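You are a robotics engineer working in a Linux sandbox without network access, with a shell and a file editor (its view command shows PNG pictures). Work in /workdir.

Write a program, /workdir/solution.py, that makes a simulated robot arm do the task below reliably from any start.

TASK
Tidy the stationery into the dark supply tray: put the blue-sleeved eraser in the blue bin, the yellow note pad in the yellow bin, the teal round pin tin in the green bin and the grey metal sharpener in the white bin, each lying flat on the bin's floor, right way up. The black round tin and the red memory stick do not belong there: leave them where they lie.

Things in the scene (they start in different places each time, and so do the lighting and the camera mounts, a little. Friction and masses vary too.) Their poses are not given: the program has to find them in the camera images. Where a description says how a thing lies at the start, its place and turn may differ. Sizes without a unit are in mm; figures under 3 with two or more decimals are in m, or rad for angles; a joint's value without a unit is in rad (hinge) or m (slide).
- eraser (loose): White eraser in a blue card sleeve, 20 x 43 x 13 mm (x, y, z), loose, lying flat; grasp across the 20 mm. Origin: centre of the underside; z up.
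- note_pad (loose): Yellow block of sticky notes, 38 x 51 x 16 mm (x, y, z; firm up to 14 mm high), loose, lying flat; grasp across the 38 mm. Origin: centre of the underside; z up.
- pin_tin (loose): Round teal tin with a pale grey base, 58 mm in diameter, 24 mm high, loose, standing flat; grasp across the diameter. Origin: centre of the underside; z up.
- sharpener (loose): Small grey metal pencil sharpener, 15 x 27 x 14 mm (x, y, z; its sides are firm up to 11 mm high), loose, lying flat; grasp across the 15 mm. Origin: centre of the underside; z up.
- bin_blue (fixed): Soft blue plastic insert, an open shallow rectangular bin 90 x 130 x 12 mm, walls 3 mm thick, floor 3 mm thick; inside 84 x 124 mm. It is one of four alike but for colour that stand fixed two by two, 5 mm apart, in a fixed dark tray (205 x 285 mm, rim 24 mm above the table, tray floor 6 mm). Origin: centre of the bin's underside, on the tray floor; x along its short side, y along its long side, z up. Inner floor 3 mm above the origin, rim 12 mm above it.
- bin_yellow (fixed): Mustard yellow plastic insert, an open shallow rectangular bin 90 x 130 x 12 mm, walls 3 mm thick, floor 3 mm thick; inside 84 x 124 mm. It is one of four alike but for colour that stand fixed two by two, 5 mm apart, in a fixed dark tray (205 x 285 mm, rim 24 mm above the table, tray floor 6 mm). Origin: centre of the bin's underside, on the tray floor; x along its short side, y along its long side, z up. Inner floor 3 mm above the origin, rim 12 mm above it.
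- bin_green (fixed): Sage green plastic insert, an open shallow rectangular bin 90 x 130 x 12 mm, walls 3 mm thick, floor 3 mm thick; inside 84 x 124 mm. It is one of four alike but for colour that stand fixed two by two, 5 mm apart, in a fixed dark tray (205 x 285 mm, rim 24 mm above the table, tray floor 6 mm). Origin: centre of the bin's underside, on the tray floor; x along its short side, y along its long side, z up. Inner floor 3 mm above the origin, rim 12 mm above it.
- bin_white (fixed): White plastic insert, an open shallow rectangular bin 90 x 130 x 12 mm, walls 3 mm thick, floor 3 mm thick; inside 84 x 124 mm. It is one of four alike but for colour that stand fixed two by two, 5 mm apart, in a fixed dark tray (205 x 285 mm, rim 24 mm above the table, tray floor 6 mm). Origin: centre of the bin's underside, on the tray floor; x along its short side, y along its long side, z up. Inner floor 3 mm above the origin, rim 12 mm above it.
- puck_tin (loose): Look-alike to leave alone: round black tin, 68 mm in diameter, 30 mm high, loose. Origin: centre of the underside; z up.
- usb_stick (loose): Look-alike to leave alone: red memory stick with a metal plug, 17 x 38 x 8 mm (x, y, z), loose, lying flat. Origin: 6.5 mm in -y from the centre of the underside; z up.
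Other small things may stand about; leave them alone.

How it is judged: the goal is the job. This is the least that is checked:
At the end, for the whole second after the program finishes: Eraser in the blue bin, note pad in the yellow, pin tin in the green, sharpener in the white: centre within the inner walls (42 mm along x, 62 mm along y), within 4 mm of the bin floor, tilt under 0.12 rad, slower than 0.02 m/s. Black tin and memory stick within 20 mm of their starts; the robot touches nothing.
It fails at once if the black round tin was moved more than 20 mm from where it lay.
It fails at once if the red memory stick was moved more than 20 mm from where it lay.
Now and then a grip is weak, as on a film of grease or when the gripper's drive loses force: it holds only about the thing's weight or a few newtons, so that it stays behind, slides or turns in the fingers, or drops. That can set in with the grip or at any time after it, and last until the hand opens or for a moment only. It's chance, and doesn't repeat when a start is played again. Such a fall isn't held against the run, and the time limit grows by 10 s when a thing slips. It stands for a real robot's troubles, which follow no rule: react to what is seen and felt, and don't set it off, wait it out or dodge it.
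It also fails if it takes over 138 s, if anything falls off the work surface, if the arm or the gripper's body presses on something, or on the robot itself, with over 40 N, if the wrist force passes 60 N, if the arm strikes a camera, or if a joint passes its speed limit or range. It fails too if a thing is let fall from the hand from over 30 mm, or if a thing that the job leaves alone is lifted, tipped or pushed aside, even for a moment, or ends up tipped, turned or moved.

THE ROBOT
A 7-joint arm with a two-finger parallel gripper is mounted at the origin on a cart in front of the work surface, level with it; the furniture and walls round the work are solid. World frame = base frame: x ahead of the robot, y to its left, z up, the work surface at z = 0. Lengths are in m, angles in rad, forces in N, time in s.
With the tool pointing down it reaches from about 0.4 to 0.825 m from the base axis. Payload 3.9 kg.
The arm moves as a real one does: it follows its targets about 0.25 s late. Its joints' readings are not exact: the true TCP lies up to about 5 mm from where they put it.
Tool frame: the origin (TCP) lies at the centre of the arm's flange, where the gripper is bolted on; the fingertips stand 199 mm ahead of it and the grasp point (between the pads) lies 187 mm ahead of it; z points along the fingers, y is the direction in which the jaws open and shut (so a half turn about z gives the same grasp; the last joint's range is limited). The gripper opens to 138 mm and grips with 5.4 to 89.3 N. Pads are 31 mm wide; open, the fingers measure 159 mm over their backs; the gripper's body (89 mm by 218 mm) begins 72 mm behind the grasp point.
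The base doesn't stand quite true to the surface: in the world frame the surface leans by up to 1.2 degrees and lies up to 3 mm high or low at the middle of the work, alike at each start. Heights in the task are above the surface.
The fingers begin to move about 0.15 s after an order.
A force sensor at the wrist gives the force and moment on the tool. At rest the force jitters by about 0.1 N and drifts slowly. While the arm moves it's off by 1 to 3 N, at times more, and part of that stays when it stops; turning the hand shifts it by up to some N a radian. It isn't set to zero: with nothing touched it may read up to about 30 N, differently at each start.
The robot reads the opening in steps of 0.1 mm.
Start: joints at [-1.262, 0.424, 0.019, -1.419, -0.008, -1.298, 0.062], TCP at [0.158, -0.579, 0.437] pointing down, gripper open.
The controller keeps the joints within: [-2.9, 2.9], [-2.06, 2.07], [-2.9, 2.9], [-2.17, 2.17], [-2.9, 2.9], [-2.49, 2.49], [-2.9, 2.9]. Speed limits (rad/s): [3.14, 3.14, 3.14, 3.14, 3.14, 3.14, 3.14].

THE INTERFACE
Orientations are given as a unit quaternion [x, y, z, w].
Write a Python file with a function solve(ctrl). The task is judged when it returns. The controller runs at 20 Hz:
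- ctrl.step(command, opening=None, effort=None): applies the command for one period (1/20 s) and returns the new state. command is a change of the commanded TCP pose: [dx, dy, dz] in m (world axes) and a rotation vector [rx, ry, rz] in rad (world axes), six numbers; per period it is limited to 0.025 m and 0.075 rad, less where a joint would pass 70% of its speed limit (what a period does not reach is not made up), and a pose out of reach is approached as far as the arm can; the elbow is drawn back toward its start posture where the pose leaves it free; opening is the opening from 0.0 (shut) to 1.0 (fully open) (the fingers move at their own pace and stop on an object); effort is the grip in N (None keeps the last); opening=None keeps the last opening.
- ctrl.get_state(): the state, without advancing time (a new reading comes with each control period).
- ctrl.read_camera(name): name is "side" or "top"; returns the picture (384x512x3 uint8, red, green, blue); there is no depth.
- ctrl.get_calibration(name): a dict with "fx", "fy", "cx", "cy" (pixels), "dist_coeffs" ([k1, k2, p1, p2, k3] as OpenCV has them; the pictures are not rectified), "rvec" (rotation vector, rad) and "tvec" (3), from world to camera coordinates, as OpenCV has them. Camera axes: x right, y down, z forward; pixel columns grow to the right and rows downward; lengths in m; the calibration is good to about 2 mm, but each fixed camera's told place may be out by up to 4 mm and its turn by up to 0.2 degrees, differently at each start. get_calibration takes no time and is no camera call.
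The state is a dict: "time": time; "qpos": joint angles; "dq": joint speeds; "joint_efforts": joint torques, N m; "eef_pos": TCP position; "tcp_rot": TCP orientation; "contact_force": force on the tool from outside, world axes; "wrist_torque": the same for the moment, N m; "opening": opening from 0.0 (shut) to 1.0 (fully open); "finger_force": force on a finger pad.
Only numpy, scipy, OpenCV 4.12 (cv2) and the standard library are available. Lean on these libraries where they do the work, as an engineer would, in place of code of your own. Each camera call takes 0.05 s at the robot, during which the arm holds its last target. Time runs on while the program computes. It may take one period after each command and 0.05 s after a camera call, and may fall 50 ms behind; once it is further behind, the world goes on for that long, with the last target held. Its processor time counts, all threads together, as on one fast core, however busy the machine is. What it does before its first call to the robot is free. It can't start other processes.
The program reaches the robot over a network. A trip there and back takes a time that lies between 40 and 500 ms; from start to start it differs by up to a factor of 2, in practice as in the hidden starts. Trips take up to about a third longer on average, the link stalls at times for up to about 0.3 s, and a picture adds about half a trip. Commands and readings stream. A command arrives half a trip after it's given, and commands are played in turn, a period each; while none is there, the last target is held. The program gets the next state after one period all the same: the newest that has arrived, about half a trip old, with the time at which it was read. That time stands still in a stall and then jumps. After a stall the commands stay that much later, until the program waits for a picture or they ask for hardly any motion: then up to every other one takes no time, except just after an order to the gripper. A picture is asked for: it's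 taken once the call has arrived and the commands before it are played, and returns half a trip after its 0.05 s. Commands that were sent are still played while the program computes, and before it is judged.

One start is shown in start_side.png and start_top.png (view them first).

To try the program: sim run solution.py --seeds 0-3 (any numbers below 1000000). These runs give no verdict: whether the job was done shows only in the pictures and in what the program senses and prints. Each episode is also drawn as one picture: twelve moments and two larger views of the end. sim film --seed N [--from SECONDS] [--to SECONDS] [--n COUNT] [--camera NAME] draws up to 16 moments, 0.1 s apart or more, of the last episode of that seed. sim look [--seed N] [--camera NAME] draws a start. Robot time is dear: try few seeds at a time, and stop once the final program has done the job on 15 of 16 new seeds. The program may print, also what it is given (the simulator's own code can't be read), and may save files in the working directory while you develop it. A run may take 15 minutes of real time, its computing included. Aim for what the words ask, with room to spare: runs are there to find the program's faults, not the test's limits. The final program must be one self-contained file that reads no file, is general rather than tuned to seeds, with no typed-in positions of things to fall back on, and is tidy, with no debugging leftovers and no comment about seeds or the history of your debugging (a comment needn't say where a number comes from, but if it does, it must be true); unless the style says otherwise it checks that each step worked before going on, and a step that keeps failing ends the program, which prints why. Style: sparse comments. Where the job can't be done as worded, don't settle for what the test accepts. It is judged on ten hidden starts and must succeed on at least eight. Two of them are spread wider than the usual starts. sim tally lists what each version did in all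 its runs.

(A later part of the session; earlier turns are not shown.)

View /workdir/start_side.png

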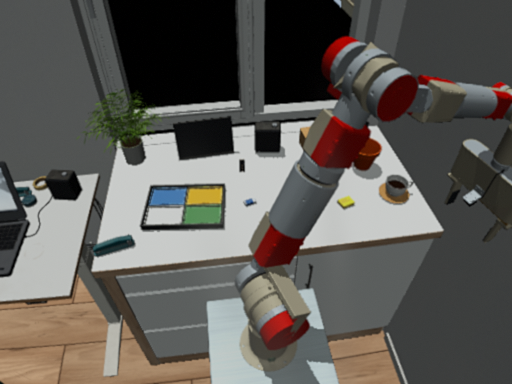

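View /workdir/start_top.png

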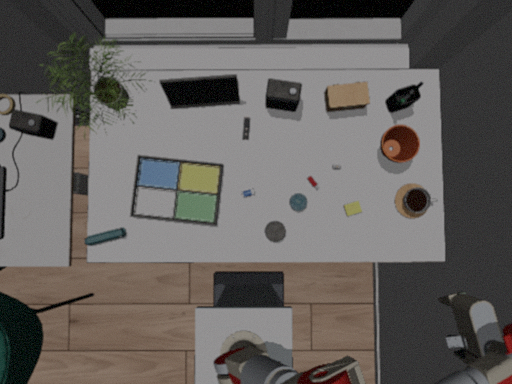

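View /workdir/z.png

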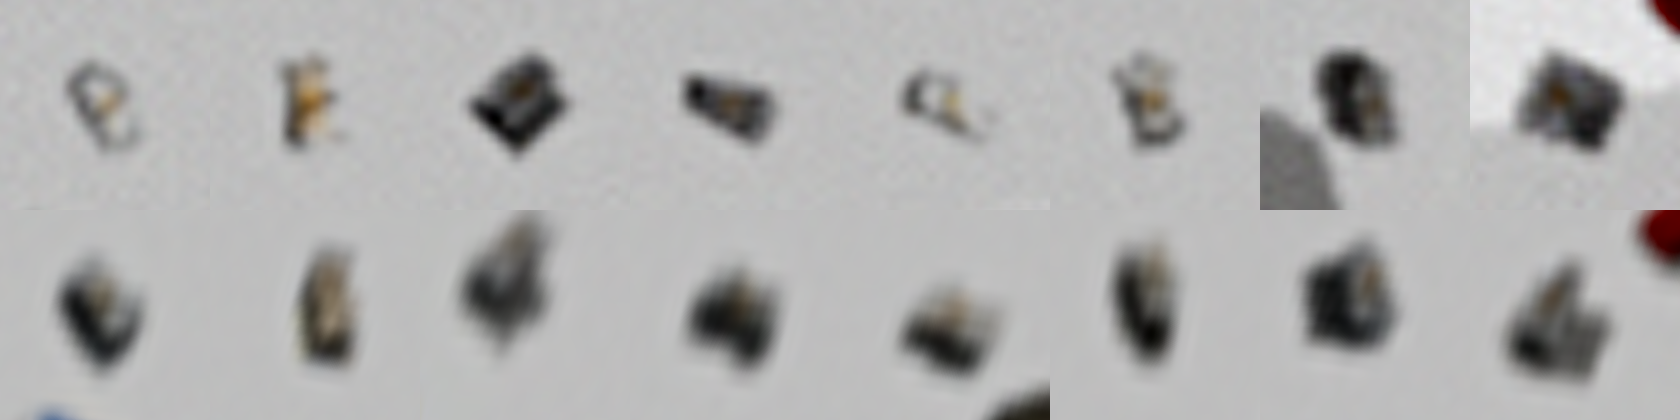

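```bash
cd /workdir; for s in $(seq 24 99); do f=$(sim look --seed $s --camera top | cut -d' ' -f2); mv $f looks/top_$s.png; done
cat > cal_looks.py <<'E'
exec(open('v.py').read().split('X,Y')[0])
np.set_printoptions(precision=3,suppress=True,linewidth=200)
T=pickle.load(open('data/touch_0.pkl','rb'))
for p,s in T['log'][::45]: print(s['eef_pos'],s['qpos'])
D=pickle.load(open('data/sv_5.pkl','rb')); k=D['cal']['top']
def ed(im):
    g=np.log(cv2.GaussianBlur(im.astype('f4').mean(2),(0,0),1.5)+20); return g
ref=ed(D['im'][0][1][0]); K=np.array([[k['fx'],0,k['cx']],[0,k['fy'],k['cy']],[0,0,1]])
P=np.array([[x,y,.0132*y] for x in(.3,.6,.9) for y in(-.6,0,.5)]); uv=proj(k,P); out={}
for s in range(100):
    g=ed(cv2.imread(f'looks/top_{s}.png')); d,_=cv2.phaseCorrelate(ref[:290],g[:290],cv2.createHanningWindow((512,290),cv2.CV_32F)) if 0 else ((0,0),0)
    H=np.eye(3,dtype='f4')
    for b in(31,9,1): c,H=cv2.findTransformECC(ref[:285],g[:285],H,cv2.MOTION_HOMOGRAPHY,(3,40,1e-5),None,b)
    _,r,t=cv2.solvePnP(P,cv2.perspectiveTransform(uv[None],H)[0].astype(float),K,k['dist_coeffs'],k['rvec'].copy(),k['tvec'].copy(),True)
    out[s]=dict(k,rvec=r.ravel(),tvec=t.ravel()); print(s,round(c,2),(-cv2.Rodrigues(r)[0].T@t).ravel(),end='; ')
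pickle.dump(out,open('data/lookcal.pkl','wb'))
X,Y=np.meshgrid(np.arange(.8,.28,-.003),np.arange(.5,-.6,-.003),indexing='ij');P=np.stack([X,Y,.0132*Y],-1)
ims=[cv2.remap(cv2.imread(f'looks/top_{s}.png'),proj(out[s],P),None,cv2.INTER_CUBIC) for s in range(20,100)]
for j,n in enumerate(['z.png','z2.png']): cv2.imwrite(n,np.vstack([np.hstack(ims[j*40+i*5:j*40+i*5+5]) for i in range(8)]))
E
python3 cal_looks.py
```

View /workdir/z.png

View /workdir/z2.png

```text
[ 0.164 -0.578  0.428] [-1.259  0.433  0.026 -1.428 -0.003 -1.295  0.059]
[ 0.354 -0.305  0.369] [-0.751  0.218  0.132 -1.895 -0.035 -1.032  0.106]
[ 0.354 -0.304  0.216] [-0.649  0.454  0.012 -2.042 -0.009 -0.644  0.079]
[ 0.354 -0.304  0.207] [-0.609  0.479 -0.039 -2.039  0.031 -0.624  0.041]
[ 0.354 -0.304  0.194] [-0.592  0.507 -0.062 -2.04   0.054 -0.596  0.017]
[ 0.35  -0.301  0.198] [-0.58   0.5   -0.077 -2.041  0.064 -0.621  0.015]
[ 0.545 -0.177  0.367] [-0.308  0.415  0.073 -1.616 -0.033 -1.109  0.091]
[ 0.549 -0.173  0.221] [-0.261  0.596  0.019 -1.746 -0.014 -0.801  0.074]
[ 0.549 -0.173  0.208] [-0.244  0.619 -0.005 -1.751  0.004 -0.771  0.059]
[ 0.548 -0.173  0.196] [-0.237  0.638 -0.016 -1.755  0.014 -0.748  0.044]
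[ 0.546 -0.172  0.221] [-0.233  0.601 -0.022 -1.742  0.018 -0.809  0.043]
[0.682 0.211 0.369] [ 0.243  0.669  0.192 -1.182 -0.122 -1.3    0.138]
[0.682 0.212 0.217] [ 0.29   0.809  0.101 -1.325 -0.087 -1.012  0.116]
[0.682 0.212 0.206] [ 0.306  0.824  0.074 -1.325 -0.065 -0.995  0.101]
[0.683 0.212 0.201] [ 0.313  0.832  0.061 -1.324 -0.055 -0.984  0.094]
[0.652 0.176 0.314] [ 0.287  0.65   0.042 -1.363 -0.026 -1.126  0.078]
[ 0.414 -0.002  0.369] [ 0.203  0.162 -0.144 -1.976  0.027 -1.006  0.058]
[ 0.414 -0.001  0.214] [ 0.198  0.418 -0.152 -2.143  0.111 -0.588 -0.023]
[ 0.414 -0.001  0.202] [ 0.204  0.446 -0.161 -2.148  0.131 -0.556 -0.042]
[ 0.414 -0.001  0.198] [ 0.211  0.455 -0.17  -2.148  0.143 -0.549 -0.054]
0 0.93 [ 0.47  -0.04   1.349]; 1 0.96 [ 0.481 -0.062  1.349]; 2 0.92 [ 0.459 -0.054  1.37 ]; 3 0.95 [ 0.471 -0.062  1.369]; 4 0.97 [ 0.482 -0.056  1.349]; 5 0.98 [ 0.451 -0.053  1.377]; 6 0.96 [ 0.461 -0.069  1.372]; 7 0.96 [ 0.487 -0.048  1.346]; 8 0.96 [ 0.449 -0.042  1.362]; 9 0.98 [ 0.451 -0.055  1.371]; 10 0.96 [ 0.448 -0.058  1.376]; 11 0.91 [ 0.465 -0.047  1.344]; 12 0.98 [ 0.459 -0.063  1.378]; 13 0.92 [ 0.478 -0.069  1.353]; 14 0.93 [ 0.453 -0.064  1.344]; 15 0.94 [ 0.461 -0.062  1.344]; 16 1.0 [ 0.456 -0.058  1.375]; 17 0.92 [ 0.478 -0.051  1.344]; 18 0.96 [ 0.441 -0.058  1.376]; 19 0.96 [ 0.453 -0.062  1.376]; 20 0.85 [ 0.458 -0.06   1.36 ]; 21 0.93 [ 0.484 -0.064  1.378]; 22 0.97 [ 0.477 -0.056  1.38 ]; 23 0.82 [ 0.456 -0.046  1.374]; 24 0.97 [ 0.486 -0.059  1.357]; 25 0.93 [ 0.458 -0.046  1.369]; 26 0.96 [ 0.459 -0.073  1.369]; 27 0.97 [ 0.462 -0.064  1.381]; 28 0.95 [ 0.46  -0.058  1.35 ]; 29 0.96 [ 0.473 -0.065  1.366]; 30 0.95 [ 0.45  -0.056  1.371]; 31 0.97 [ 0.452 -0.046  1.368]; 32 0.96 [ 0.469 -0.051  1.366]; 33 0.97 [ 0.477 -0.077  1.367]; 34 0.94 [ 0.484 -0.062  1.359]; 35 0.93 [ 0.472 -0.047  1.36 ]; 36 0.97 [ 0.45  -0.055  1.359]; 37 0.96 [ 0.474 -0.044  1.367]; 38 0.94 [ 0.469 -0.074  1.347]; 39 0.97 [ 0.462 -0.065  1.369]; 40 0.96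 [ 0.454 -0.067  1.345]; 41 0.93 [ 0.464 -0.057  1.358]; 42 0.93 [ 0.464 -0.072  1.36 ]; 43 0.95 [ 0.477 -0.05   1.369]; 44 0.93 [ 0.48  -0.06   1.365]; 45 0.89 [ 0.467 -0.051  1.36 ]; 46 0.96 [ 0.448 -0.045  1.349]; 47 0.95 [ 0.465 -0.066  1.345]; 48 0.97 [ 0.472 -0.046  1.376]; 49 0.93 [ 0.456 -0.046  1.362]; 50 0.92 [ 0.475 -0.047  1.37 ]; 51 0.96 [ 0.461 -0.046  1.356]; 52 0.84 [ 0.455 -0.047  1.365]; 53 0.96 [ 0.462 -0.079  1.362]; 54 0.96 [ 0.452 -0.057  1.375]; 55 0.97 [ 0.454 -0.037  1.35 ]; 56 0.95 [ 0.475 -0.058  1.375]; 57 0.97 [ 0.452 -0.058  1.36 ]; 58 0.95 [ 0.474 -0.063  1.372]; 59 0.96 [ 0.462 -0.038  1.37 ]; 60 0.88 [ 0.483 -0.076  1.351]; 61 0.96 [ 0.462 -0.049  1.354]; 62 0.97 [ 0.474 -0.068  1.361]; 63 0.94 [ 0.472 -0.049  1.375]; 64 0.96 [ 0.48  -0.066  1.364]; 65 0.95 [ 0.471 -0.061  1.365]; 66 0.96 [ 0.473 -0.057  1.382]; 67 0.95 [ 0.488 -0.067  1.382]; 68 0.93 [ 0.48  -0.075  1.375]; 69 0.95 [ 0.483 -0.081  1.378]; 70 0.9 [ 0.437 -0.053  1.358]; 71 0.96 [ 0.445 -0.071  1.365]; 72 0.94 [ 0.46  -0.055  1.367]; 73 0.97 [ 0.455 -0.047  1.365]; 74 0.93 [ 0.445 -0.067  1.342]; 75 0.97 [ 0.458 -0.04   1.378]; 76 0.93 [ 0.485 -0.051  1.357]; 77 0.95 [ 0.455 -0.076  1.38 ]; 78 0.97 [ 0.485 -0.063  1.358]; 79 0.94 [ 0.465 -0.067  1.351]; 80 0.97 [ 0.459 -0.048  1.346]; 81 0.96 [ 0.448 -0.062  1.38 ]; 82 0.97 [ 0.47  -0.047  1.378]; 83 0.94 [ 0.48  -0.051  1.349]; 84 0.96 [ 0.475 -0.053  1.346]; 85 0.92 [ 0.476 -0.055  1.364]; 86 0.93 [ 0.46  -0.065  1.356]; 87 0.93 [ 0.483 -0.062  1.374]; 88 0.95 [ 0.465 -0.057  1.357]; 89 0.96 [ 0.459 -0.049  1.365]; 90 0.89 [ 0.471 -0.079  1.35 ]; 91 0.96 [ 0.468 -0.05   1.345]; 92 0.95 [ 0.454 -0.056  1.373]; 93 0.95 [ 0.467 -0.065  1.38 ]; 94 0.93 [ 0.458 -0.058  1.373]; 95 0.96 [ 0.471 -0.045  1.343]; 96 0.94 [ 0.461 -0.07   1.38 ]; 97 0.91 [ 0.472 -0.075  1.355]; 98 0.94 [ 0.475 -0.047  1.375]; 99 0.96 [ 0.463 -0.054  1.377];
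```

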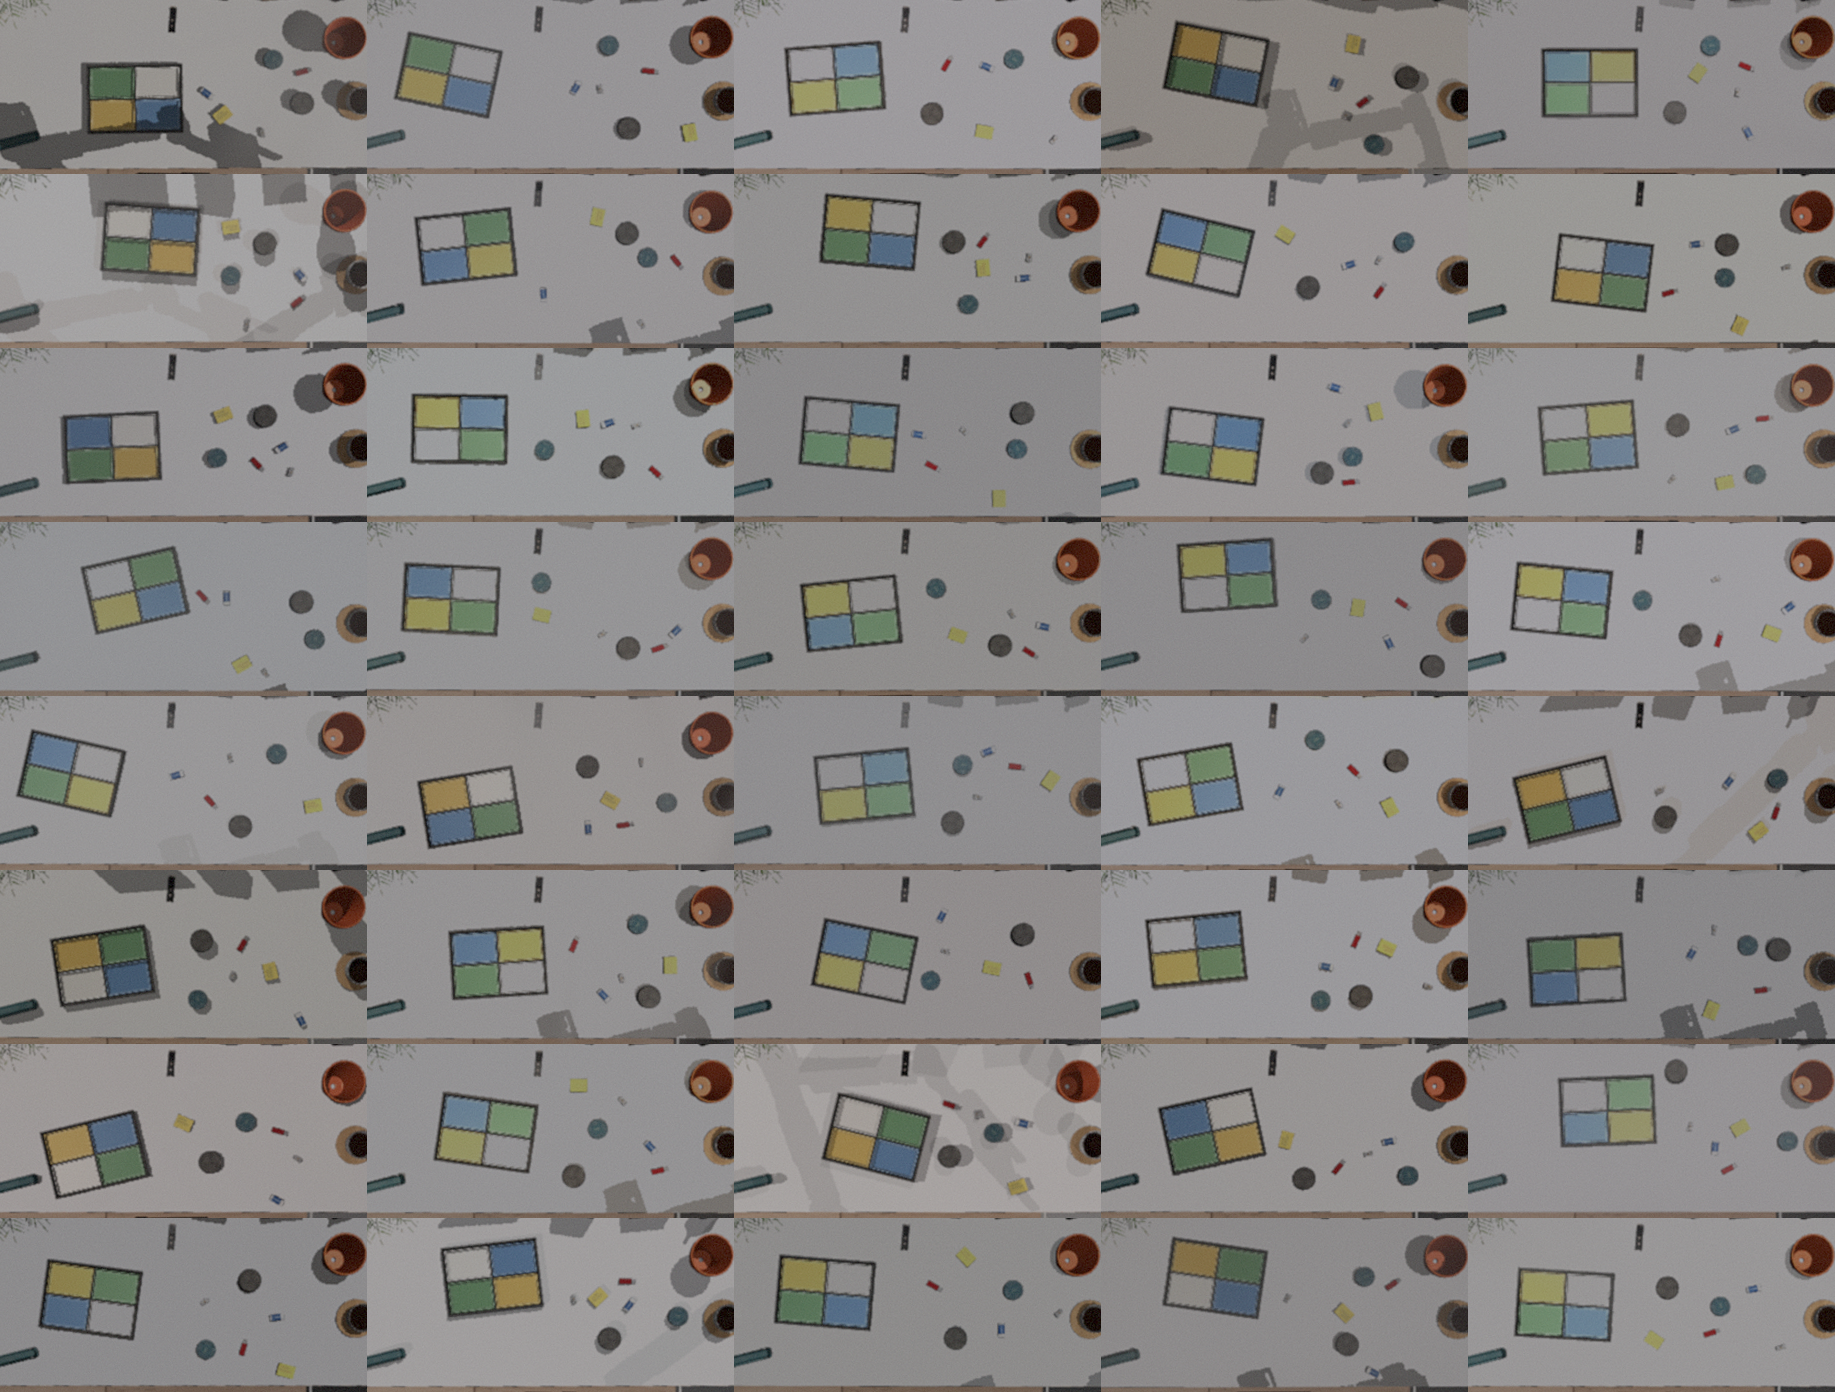

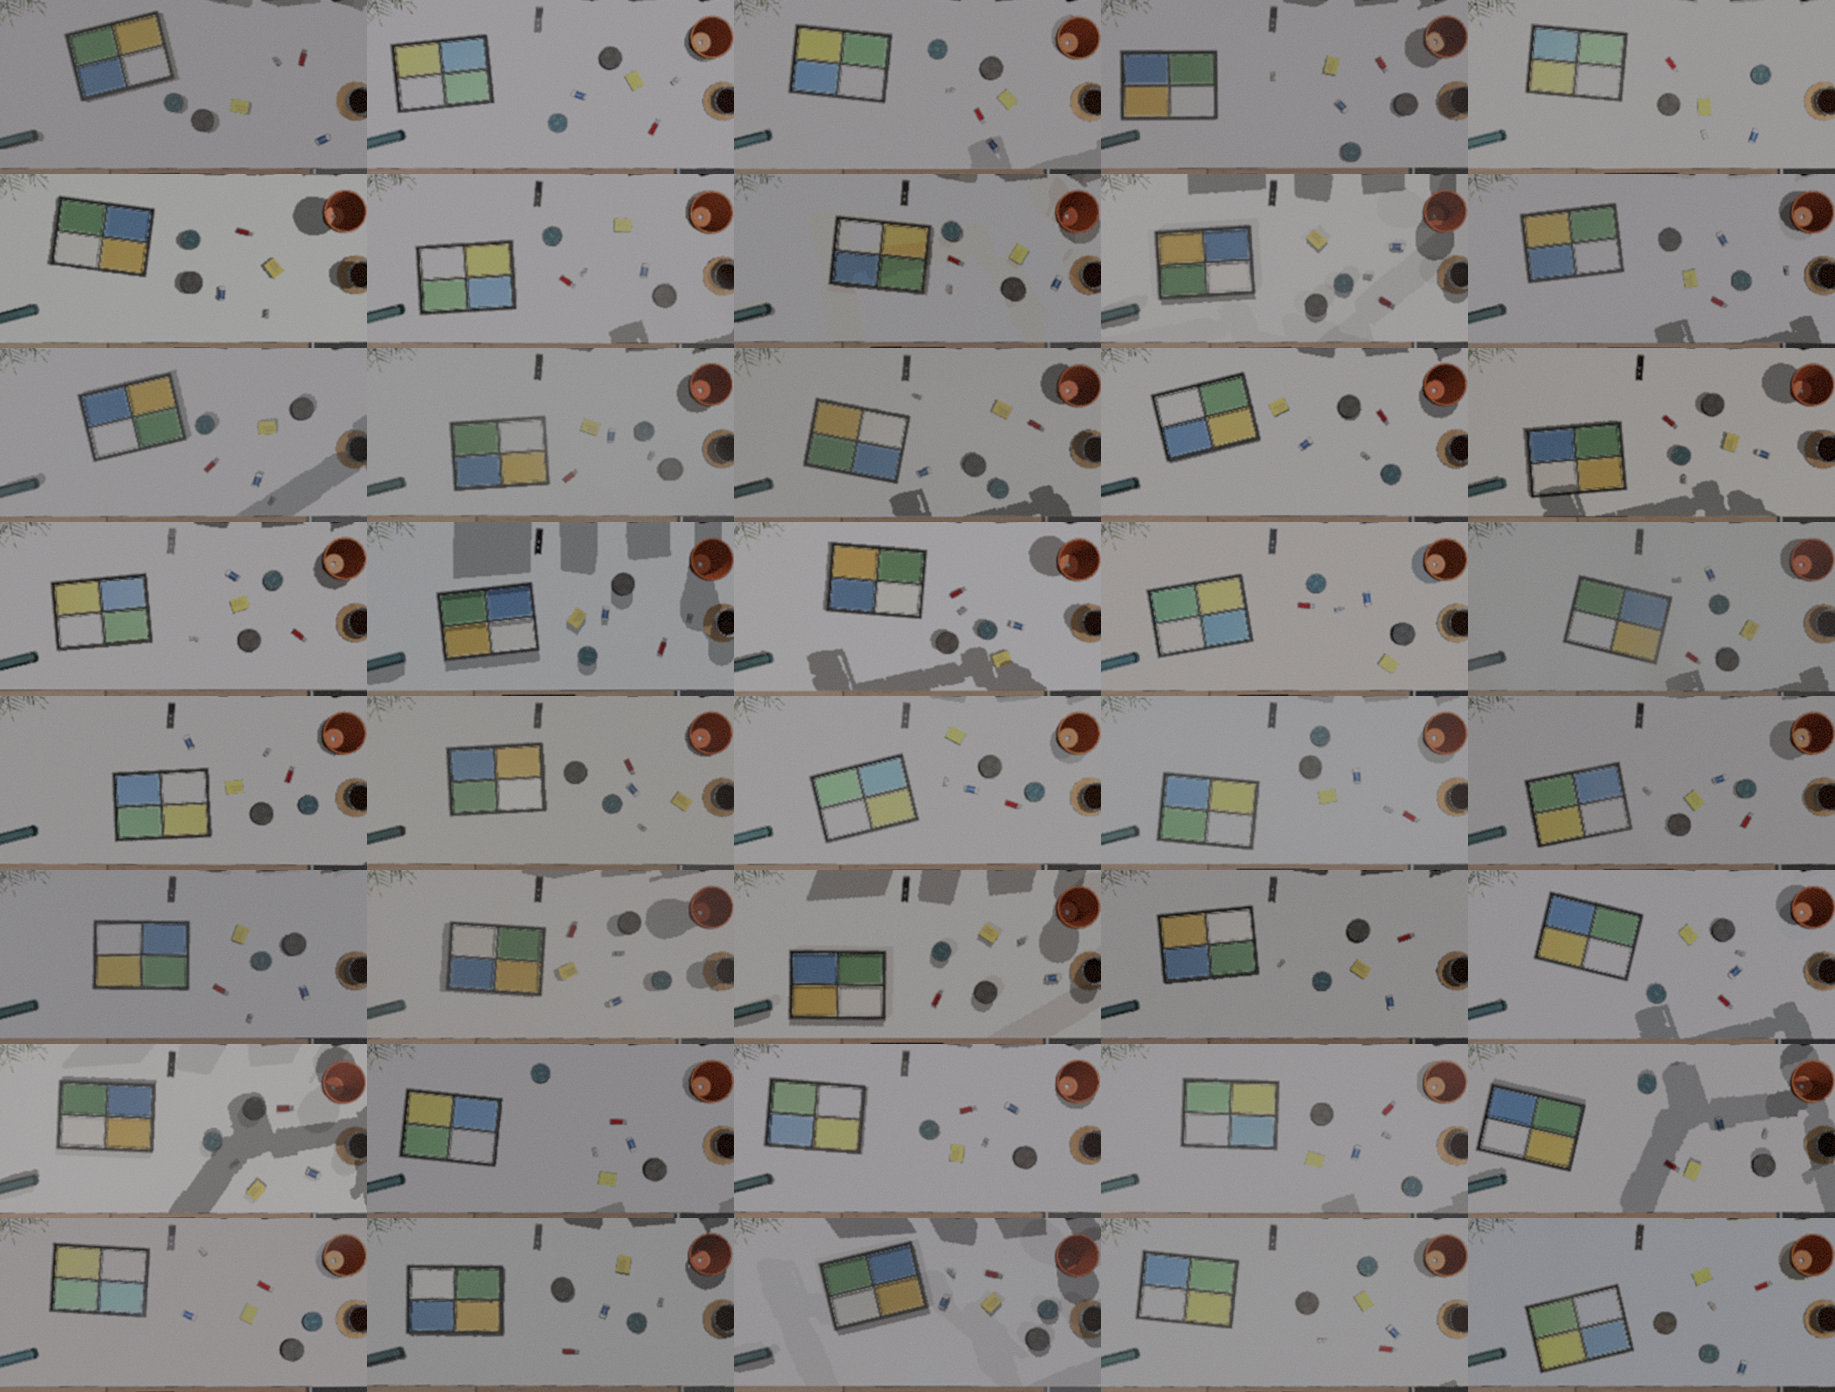

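```bash
cd /workdir; cat > vision.py <<'E'
"""Tidy four stationery items into the coloured bins of the supply tray."""
from dataclasses import dataclass

import cv2
import numpy as np
from scipy import ndimage
from scipy.optimize import least_squares
from scipy.spatial.transform import Rotation

cv2.setNumThreads(1)

TABLE_PLANE = (0.0, 0.0132, -0.0006)  # z = a x + b y + c, found by touching the table
BIN_INSIDE = np.array([0.084, 0.124])
BIN_PITCH = np.array([0.095, 0.135])
TRAY_SIZE = np.array([0.205, 0.285])
BIN_FLOOR, BIN_RIM, TRAY_RIM = 0.009, 0.018, 0.024

CELL = 0.002
GRID = np.stack(np.meshgrid(np.arange(0.28, 0.92, CELL), np.arange(-0.66, 0.56, CELL), indexing="ij"), -1)
IN_REACH = (np.linalg.norm(GRID, axis=-1) < 0.825) & (GRID[..., 0] > 0.315)


class Failure(Exception):
    """The job cannot go on."""


class Setback(Exception):
    """One attempt went wrong; look again and retry."""


@dataclass(eq=False)
class Item:
    name: str
    bin: str
    length: float
    width: float
    height: float
    mark: tuple = None  # patch on the top face: offset along the item, length, width
    round: bool = False
    xy: np.ndarray = None
    yaw: float = 0.0
    tries: int = 0

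    @property
    def size(self):
        return np.array([self.length, self.width])


# ---------------------------------------------------------------- geometry

def table_z(xy):
    return xy @ TABLE_PLANE[:2] + TABLE_PLANE[2]


def above(xy, height):
    return np.concatenate([xy, (table_z(xy) + height)[..., None]], -1)


def axes(yaw):
    return np.array([[np.cos(yaw), np.sin(yaw)], [-np.sin(yaw), np.cos(yaw)]])


def azimuth(p):
    return np.arctan2(p[1], p[0])


def box_distance(points, centre, yaw, size):
    d = np.abs((points - centre) @ axes(yaw).T) - np.asarray(size) / 2
    return np.linalg.norm(np.maximum(d, 0), axis=-1) + np.minimum(d.max(-1), 0)


def item_distance(points, item):
    if item.round:
        return np.linalg.norm(points - item.xy, axis=-1) - item.width / 2
    return box_distance(points, item.xy, item.yaw, item.size)


def morph(image, operation, diameter):
    n = int(diameter / CELL) | 1
    kernel = cv2.getStructuringElement(cv2.MORPH_ELLIPSE, (n, n))
    if image.dtype == bool:
        return cv2.morphologyEx(image.astype(np.uint8), operation, kernel) > 0
    return cv2.morphologyEx(image, operation, kernel)


def blur(image, sigma):
    return cv2.GaussianBlur(image, (0, 0), sigma)


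def median(image, size):
    return cv2.medianBlur(cv2.convertScaleAbs(image, alpha=200), size | 1).astype(np.float32) / 200


def peak(score):
    index = np.unravel_index(np.argmax(score), score.shape)
    return GRID[index], score[index]


# ---------------------------------------------------------------- vision

class Camera:
    def __init__(self, cal):
        self.cal = cal
        self.matrix = np.array([[cal["fx"], 0, cal["cx"]], [0, cal["fy"], cal["cy"]], [0, 0, 1]])
        self.maps = {}

    def project(self, points):
        pose = [np.asarray(self.cal[key], float) for key in ("rvec", "tvec")]
        pixels, _ = cv2.projectPoints(points.reshape(-1, 3), *pose, self.matrix,
                                      np.asarray(self.cal["dist_coeffs"], float))
        return pixels.reshape(*points.shape[:-1], 2)

    def plan_view(self, image, height):
        """The picture resampled onto GRID at the given height above the table."""
        if height not in self.maps:
            self.maps[height] = self.project(above(GRID, height)).astype(np.float32)
        return cv2.remap(image, self.maps[height], None, cv2.INTER_LINEAR)

    def balance(self, image):
        """Scale the colours so that the bare table reads 1."""
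        samples = self.plan_view(image, 0.01)[IN_REACH][::7]
        level = samples.sum(1)
        bright = np.percentile(level, 80)
        return image / np.median(samples[np.abs(level - bright) < 0.06 * bright], axis=0)


class Survey:
    """Pictures taken with the arm parked on either side, which removes it and its shadow."""

    def __init__(self, right, left):
        lead = blur((right["top"] - left["top"]).mean(2), 1.0)[..., None]
        share = np.clip(0.5 + lead / 0.06, 0, 1)
        self.images = {"top": share * right["top"] + (1 - share) * left["top"],
                       "left half": right["side"], "right half": left["side"]}


def hue_mask(plan, low, high, saturation):
    hsv = cv2.cvtColor(blur(plan, 1.0), cv2.COLOR_RGB2HSV)
    return ((hsv[..., 0] - low) % 360 < high - low) & (hsv[..., 1] > saturation) & (hsv[..., 2] > 0.15)


def best_blob(plan, hues, size, allowed):
    """Centre and yaw of the patch of that hue whose sides best match size (long, short)."""
    found = []
    for saturation in (0.12, 0.2, 0.3):
        mask = morph(hue_mask(plan, *hues, saturation) & allowed, cv2.MORPH_OPEN, 0.4 * size[1])
        for contour in cv2.findContours(mask.astype(np.uint8), cv2.RETR_EXTERNAL, cv2.CHAIN_APPROX_NONE)[0]:
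            outline = GRID[contour[:, 0, 1], contour[:, 0, 0]].astype(np.float32)
            centre, sides, angle = cv2.minAreaRect(outline)
            misfit = np.abs(np.log((np.sort(sides)[::-1] + CELL) / size)).max()
            found.append((misfit, np.array(centre), np.radians(angle + 90 * (sides[0] < sides[1]))))
    misfit, centre, yaw = min(found, key=lambda blob: blob[0], default=(np.inf, None, None))
    return (centre, yaw) if misfit < 0.45 else None


def coverage(pixels, centre, spans):
    """Soft mask of the polygon swept out by centre +- each of the spans."""
    normals = spans[:, ::-1] * [1, -1] + [1e-9, 0]
    normals /= np.linalg.norm(normals, axis=1, keepdims=True)
    reach = np.abs(normals @ spans.T).sum(1, keepdims=True)
    inside = reach - np.abs(normals @ (pixels - centre[:, None]))
    return np.clip(0.5 + 2 * inside.min(0), 0, 1)


class Patch:
    """A picture's surroundings of an item, compared with a drawing of the item and its shadow."""

    def __init__(self, camera, image, background, item, origin):
        self.item = item
        pixels = camera.project(origin + 0.01 * np.vstack([np.zeros(3), np.eye(3)]))
        self.centre, self.jacobian = pixels[0], (pixels[1:] - pixels[0]) / 0.01
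        half = int((item.length / 2 + 0.016) * np.linalg.norm(self.jacobian[1])) + 1
        middle = np.round(self.centre + self.jacobian[2] * item.height / 2).astype(int)
        u, v = np.clip(middle, half, np.array(image.shape[1::-1]) - half - 1)
        window = np.s_[v - half:v + half + 1, u - half:u + half + 1]
        self.image, self.background = image[window].reshape(-1, 3), background[window].reshape(-1, 3)
        fine = np.arange(-half - 1, half + 1.1, 0.5)
        self.pixels = np.stack(np.meshgrid(u + fine, v + fine)).reshape(2, -1)
        self.optics = np.exp(-0.5 * ((fine[2:-2:2, None] - fine) / 0.65) ** 2)
        self.optics /= self.optics.sum(1, keepdims=True)
        self.contrast = np.sum(self.soften(self.image - self.background) ** 2)

    @staticmethod
    def soften(error):
        return error / (1 + (error / 0.15) ** 2) ** 0.25

    def residual(self, shift, yaw, shadow):
        item, flat = self.item, self.jacobian[:2]
        foot = self.centre + shift @ flat
        up, cast = self.jacobian[2] * item.height / 2, shadow @ flat * item.height / 2
        frame = axes(yaw) @ flat
        if item.round:
            spans = axes(np.arange(8) * np.pi / 8)[0].T @ flat * item.width * np.pi / 32
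        else:
            spans = frame * item.size[:, None] / 2
        top = coverage(self.pixels, foot + 2 * up, spans)
        body = coverage(self.pixels, foot + up, np.vstack([spans, up]))
        shade = np.maximum(coverage(self.pixels, foot + cast, np.vstack([spans, cast])) - body, 0)
        corner = foot - np.sign(np.linalg.solve(frame.T, up)) @ spans[:2] * (not item.round)
        split = np.clip([up[1], -up[0]] @ (self.pixels - corner[:, None]), -0.5, 0.5)
        layers = [body, top, body - top, shade, (body - top) * split]
        if item.mark:
            layers.append(coverage(self.pixels, foot + 2 * up + item.mark[0] * frame[0],
                                   frame * np.array(item.mark[1:])[:, None] / 2))
        n = self.optics.shape[1]
        layers = (self.optics @ np.reshape(layers, (-1, n, n)) @ self.optics.T).reshape(len(layers), -1)
        # Each layer's colour is solved for, as a departure from a plain grey box.
        basis = layers[1:].T
        plain = (self.background * (1 - layers[0] - 0.2 * layers[3])[:, None]
                 + (0.8 * layers[1] + 0.4 * layers[2])[:, None])
        error = self.image - plain
        ridge = 0.1
        colours = np.linalg.solve(basis.T @ basis + ridge * np.eye(basis.shape[1]), basis.T @ error)
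        return np.r_[self.soften(error - basis @ colours).ravel(), ridge ** 0.5 * colours.ravel()]


class Scene:
    """What the cameras tell about the tray, the items and everything in their way."""

    def __init__(self, cameras, survey):
        self.top, self.side = cameras["top"], cameras["side"]
        self.images = survey.images
        self.tin = Item("pin tin", "green", 0.058, 0.058, 0.024, round=True)
        self.pad = Item("note pad", "yellow", 0.051, 0.038, 0.014)
        self.eraser = Item("eraser", "blue", 0.043, 0.020, 0.013, mark=(0.003, 0.027, 0.020))
        self.sharpener = Item("sharpener", "white", 0.027, 0.015, 0.011, mark=(0.0, 0.005, 0.005))
        self.items = [self.tin, self.pad, self.eraser, self.sharpener]
        self.shadow = np.zeros(2)  # shadow cast per unit of height
        self.disparity = np.zeros(2)  # the side camera's idea of a place less the top camera's

        plan = self.top.plan_view(self.images["top"], 0.01)
        self.find_tray(plan)
        free = IN_REACH & (self.tray_distance(GRID) > 0.004)
        for item, hues, size in ((self.tin, (160, 220), self.tin.size), (self.pad, (42, 80), self.pad.size),
                                 (self.eraser, (190, 250), self.eraser.mark[1:])):
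            blob = best_blob(plan, hues, size, free)
            if blob is None:
                raise Failure(f"cannot see the {item.name}")
            self.fit(item, blob[0], self.smoothed(item), learn=item is self.tin)
            free &= item_distance(GRID, item) > 0.012
        self.find_sharpener(plan, free)

    def tray_distance(self, points):
        return box_distance(points, self.tray_xy, self.tray_yaw, TRAY_SIZE)

    def floor(self, xy):
        return BIN_FLOOR if self.tray_distance(xy) < 0 else 0.0

    def smoothed(self, item):
        return {key: median(image, int(item.length * 800)) for key, image in self.images.items()}

    def side_plan(self, images, height):
        left, right = (self.side.plan_view(images[key], height) for key in ("left half", "right half"))
        return np.where(GRID[..., 1:] > SPLIT_Y, left, right)

    def find_tray(self, plan):
        colours = {"yellow": (25, 75), "green": (85, 165), "blue": (170, 240)}
        blobs = [best_blob(plan, hues, BIN_INSIDE[::-1], True) for hues in colours.values()]
        if any(blob is None for blob in blobs):
            raise Failure("cannot see the tray's bins")
        centres = np.array([centre for centre, _ in blobs])
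        yaw = np.angle(-sum(np.exp(2j * turn) for _, turn in blobs)) / 2
        local = centres @ axes(yaw).T
        slots = np.sign(local - (local.max(0) + local.min(0)) / 2) * BIN_PITCH / 2
        model, seen = (slots - slots.mean(0)) @ [1, 1j], (centres - centres.mean(0)) @ [1, 1j]
        self.tray_yaw = np.angle(np.vdot(model, seen))
        offsets = slots @ axes(self.tray_yaw)
        self.tray_xy = (centres - offsets).mean(0)
        if np.abs(centres - offsets - self.tray_xy).max() > 0.012:
            raise Failure("the bins seen do not form a tray")
        self.bins = dict(zip(colours, self.tray_xy + offsets), white=self.tray_xy - offsets.sum(0))

    def find_sharpener(self, plan, free):
        """It is as grey as the table: try the small specks that both cameras see."""
        def speck(view):
            detail = np.abs(view - median(view, 31)).max(2)
            energy = blur(detail, 3.0)
            return np.maximum(energy - 1.5 * cv2.filter2D(detail, -1, ring / ring.sum()), 0)

        ring = (np.abs(np.hypot(*np.mgrid[-15:16, -15:16]) - 13) < 2).astype(np.float32)
        side = morph(speck(self.side_plan(self.images, 0.01)), cv2.MORPH_DILATE, 0.02)
        red = morph(hue_mask(plan, -25, 15, 0.3), cv2.MORPH_OPEN, 0.008)
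        score = np.sqrt(speck(plan) * (side + 0.01)) * (free & ~morph(red, cv2.MORPH_DILATE, 0.04))
        backgrounds, trials = self.smoothed(self.sharpener), []
        for _ in range(4):
            xy, strength = peak(score)
            if trials and strength < 0.3 * trials[0][2]:
                break
            trials.append((self.fit(self.sharpener, xy, backgrounds), xy, strength))
            score[np.linalg.norm(GRID - xy, axis=-1) < 0.03] = 0
        self.trials = trials
        match, xy, _ = max(trials, key=lambda trial: trial[0])
        if match < 0.4:
            raise Failure("cannot see the sharpener")
        if xy is not trials[-1][1]:
            self.fit(self.sharpener, xy, backgrounds)

    def fit(self, item, xy, backgrounds, learn=False):
        """Set the item's pose from both cameras near xy; returns the share of contrast explained."""
        half = "left half" if xy[1] > SPLIT_Y else "right half"
        top, side = (Patch(camera, self.images[key], backgrounds[key], item, above(xy + shift, self.floor(xy)))
                     for camera, key, shift in ((self.top, "top", 0), (self.side, half, self.disparity)))
        scale = [(patch.contrast + 0.3) ** -0.5 for patch in (top, side)]
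        trust = 0.1 if learn else 1.0

        def residual(p):  # place (cm), yaw, change of disparity (cm), shadow
            return np.r_[scale[0] * top.residual(p[:2] / 100, p[2], p[5:]),
                         scale[1] * side.residual((p[:2] + p[3:5]) / 100, p[2], p[5:]),
                         0.02 * p[:2], 0.3 * trust * p[3:5], 0.15 * trust * (p[5:] - self.shadow)]

        if learn:
            starts = [np.r_[np.zeros(5), length * axes(turn)[0]]
                      for turn in np.arange(6) * np.pi / 3 for length in (0.4, 1.0)]
        else:
            starts = [np.r_[0, 0, turn, 0, 0, self.shadow]
                      for turn in np.arange(1 if item.round else 13) * 2 * np.pi / 13]
        starts.sort(key=lambda p: np.sum(residual(p) ** 2))
        rough = min((least_squares(residual, p, max_nfev=6) for p in starts[:5]), key=lambda r: r.cost)
        best = least_squares(residual, rough.x, max_nfev=12, ftol=1e-3)
        item.xy, item.yaw = xy + best.x[:2] / 100, best.x[2]
        item.dbg = (top, side, best.x, best.cost)
        if learn:
            self.disparity, self.shadow = best.x[3:5] / 100, best.x[5:]
        return 1 - 2 * best.cost / sum(s ** 2 * patch.contrast for s, patch in zip(scale, (top, side)))
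SPLIT_Y=-0.015
E
cat > t1.py <<'E'
import os; os.environ['OPENBLAS_NUM_THREADS']='1'
from vision import *
import pickle,time
np.set_printoptions(precision=3,suppress=True,linewidth=200)
rows=[]
for f in [f'sv_{i}' for i in range(8)]+['probe_0']:
  D=pickle.load(open(f'data/{f}.pkl','rb')); t=time.time()
  C={c:Camera(k) for c,k in D['cal'].items()}
  L=[{c:C[c].balance(np.mean(i[j],0).astype('f4')) for c,j in(('top',1),('side',2))} for i in (D['im'][0],D['im'][-1])]
  S=Scene(C,Survey(*L)); print(f,round(time.time()-t,2),S.disparity*1e3,S.shadow,[(round(a,2),round(float(c),3)) for a,b,c in S.trials],[(round(i.dbg[3],2),i.dbg[2][3:5]*10) for i in S.items])
  r=[]
  for it in S.items:
    g=np.linspace(-.04,.04,160); G=it.xy+np.stack(np.meshgrid(g,g,indexing='ij'),-1)
    for c,k,d in(('top','top',0),('side','left half' if it.xy[1]>SPLIT_Y else 'right half',S.disparity)):
      a=cv2.remap(S.images[k],C[c].project(above(G+d,it.height)).astype('f4'),None,cv2.INTER_CUBIC)
      a=np.clip(200+(a-1)*(400 if it is S.sharpener and c=='top' else 220),0,255).astype('u1'); a[np.abs(item_distance(G,it))<.0003]=(255,0,0); r.append(a)
  rows.append(np.vstack(r))
cv2.imwrite('z.png',np.hstack(rows)[...,::-1])
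E
python3 t1.py
```

View /workdir/z.png

```text
sv_0 2.17 [0.326 2.745] [-0.151  0.077] [(np.float64(0.68), 0.439), (np.float64(0.59), 0.269), (np.float64(0.81), 0.226), (np.float64(0.79), 0.22)] [(np.float64(0.03), array([0.326, 2.745])), (np.float64(0.05), array([ 1.592, -0.952])), (np.float64(0.19), array([0.058, 0.084])), (np.float64(0.19), array([ 3.818, -0.087]))]
Traceback (most recent call last):
  File "/workdir/t1.py", line 10, in <module>
    S=Scene(C,Survey(*L)); print(f,round(time.time()-t,2),S.disparity*1e3,S.shadow,[(round(a,2),round(float(c),3)) for a,b,c in S.trials],[(round(i.dbg[3],2),i.dbg[2][3:5]*10) for i in S.items])
  File "/workdir/vision.py", line 238, in __init__
    raise Failure(f"cannot see the {item.name}")
vision.Failure: cannot see the pin tin
```

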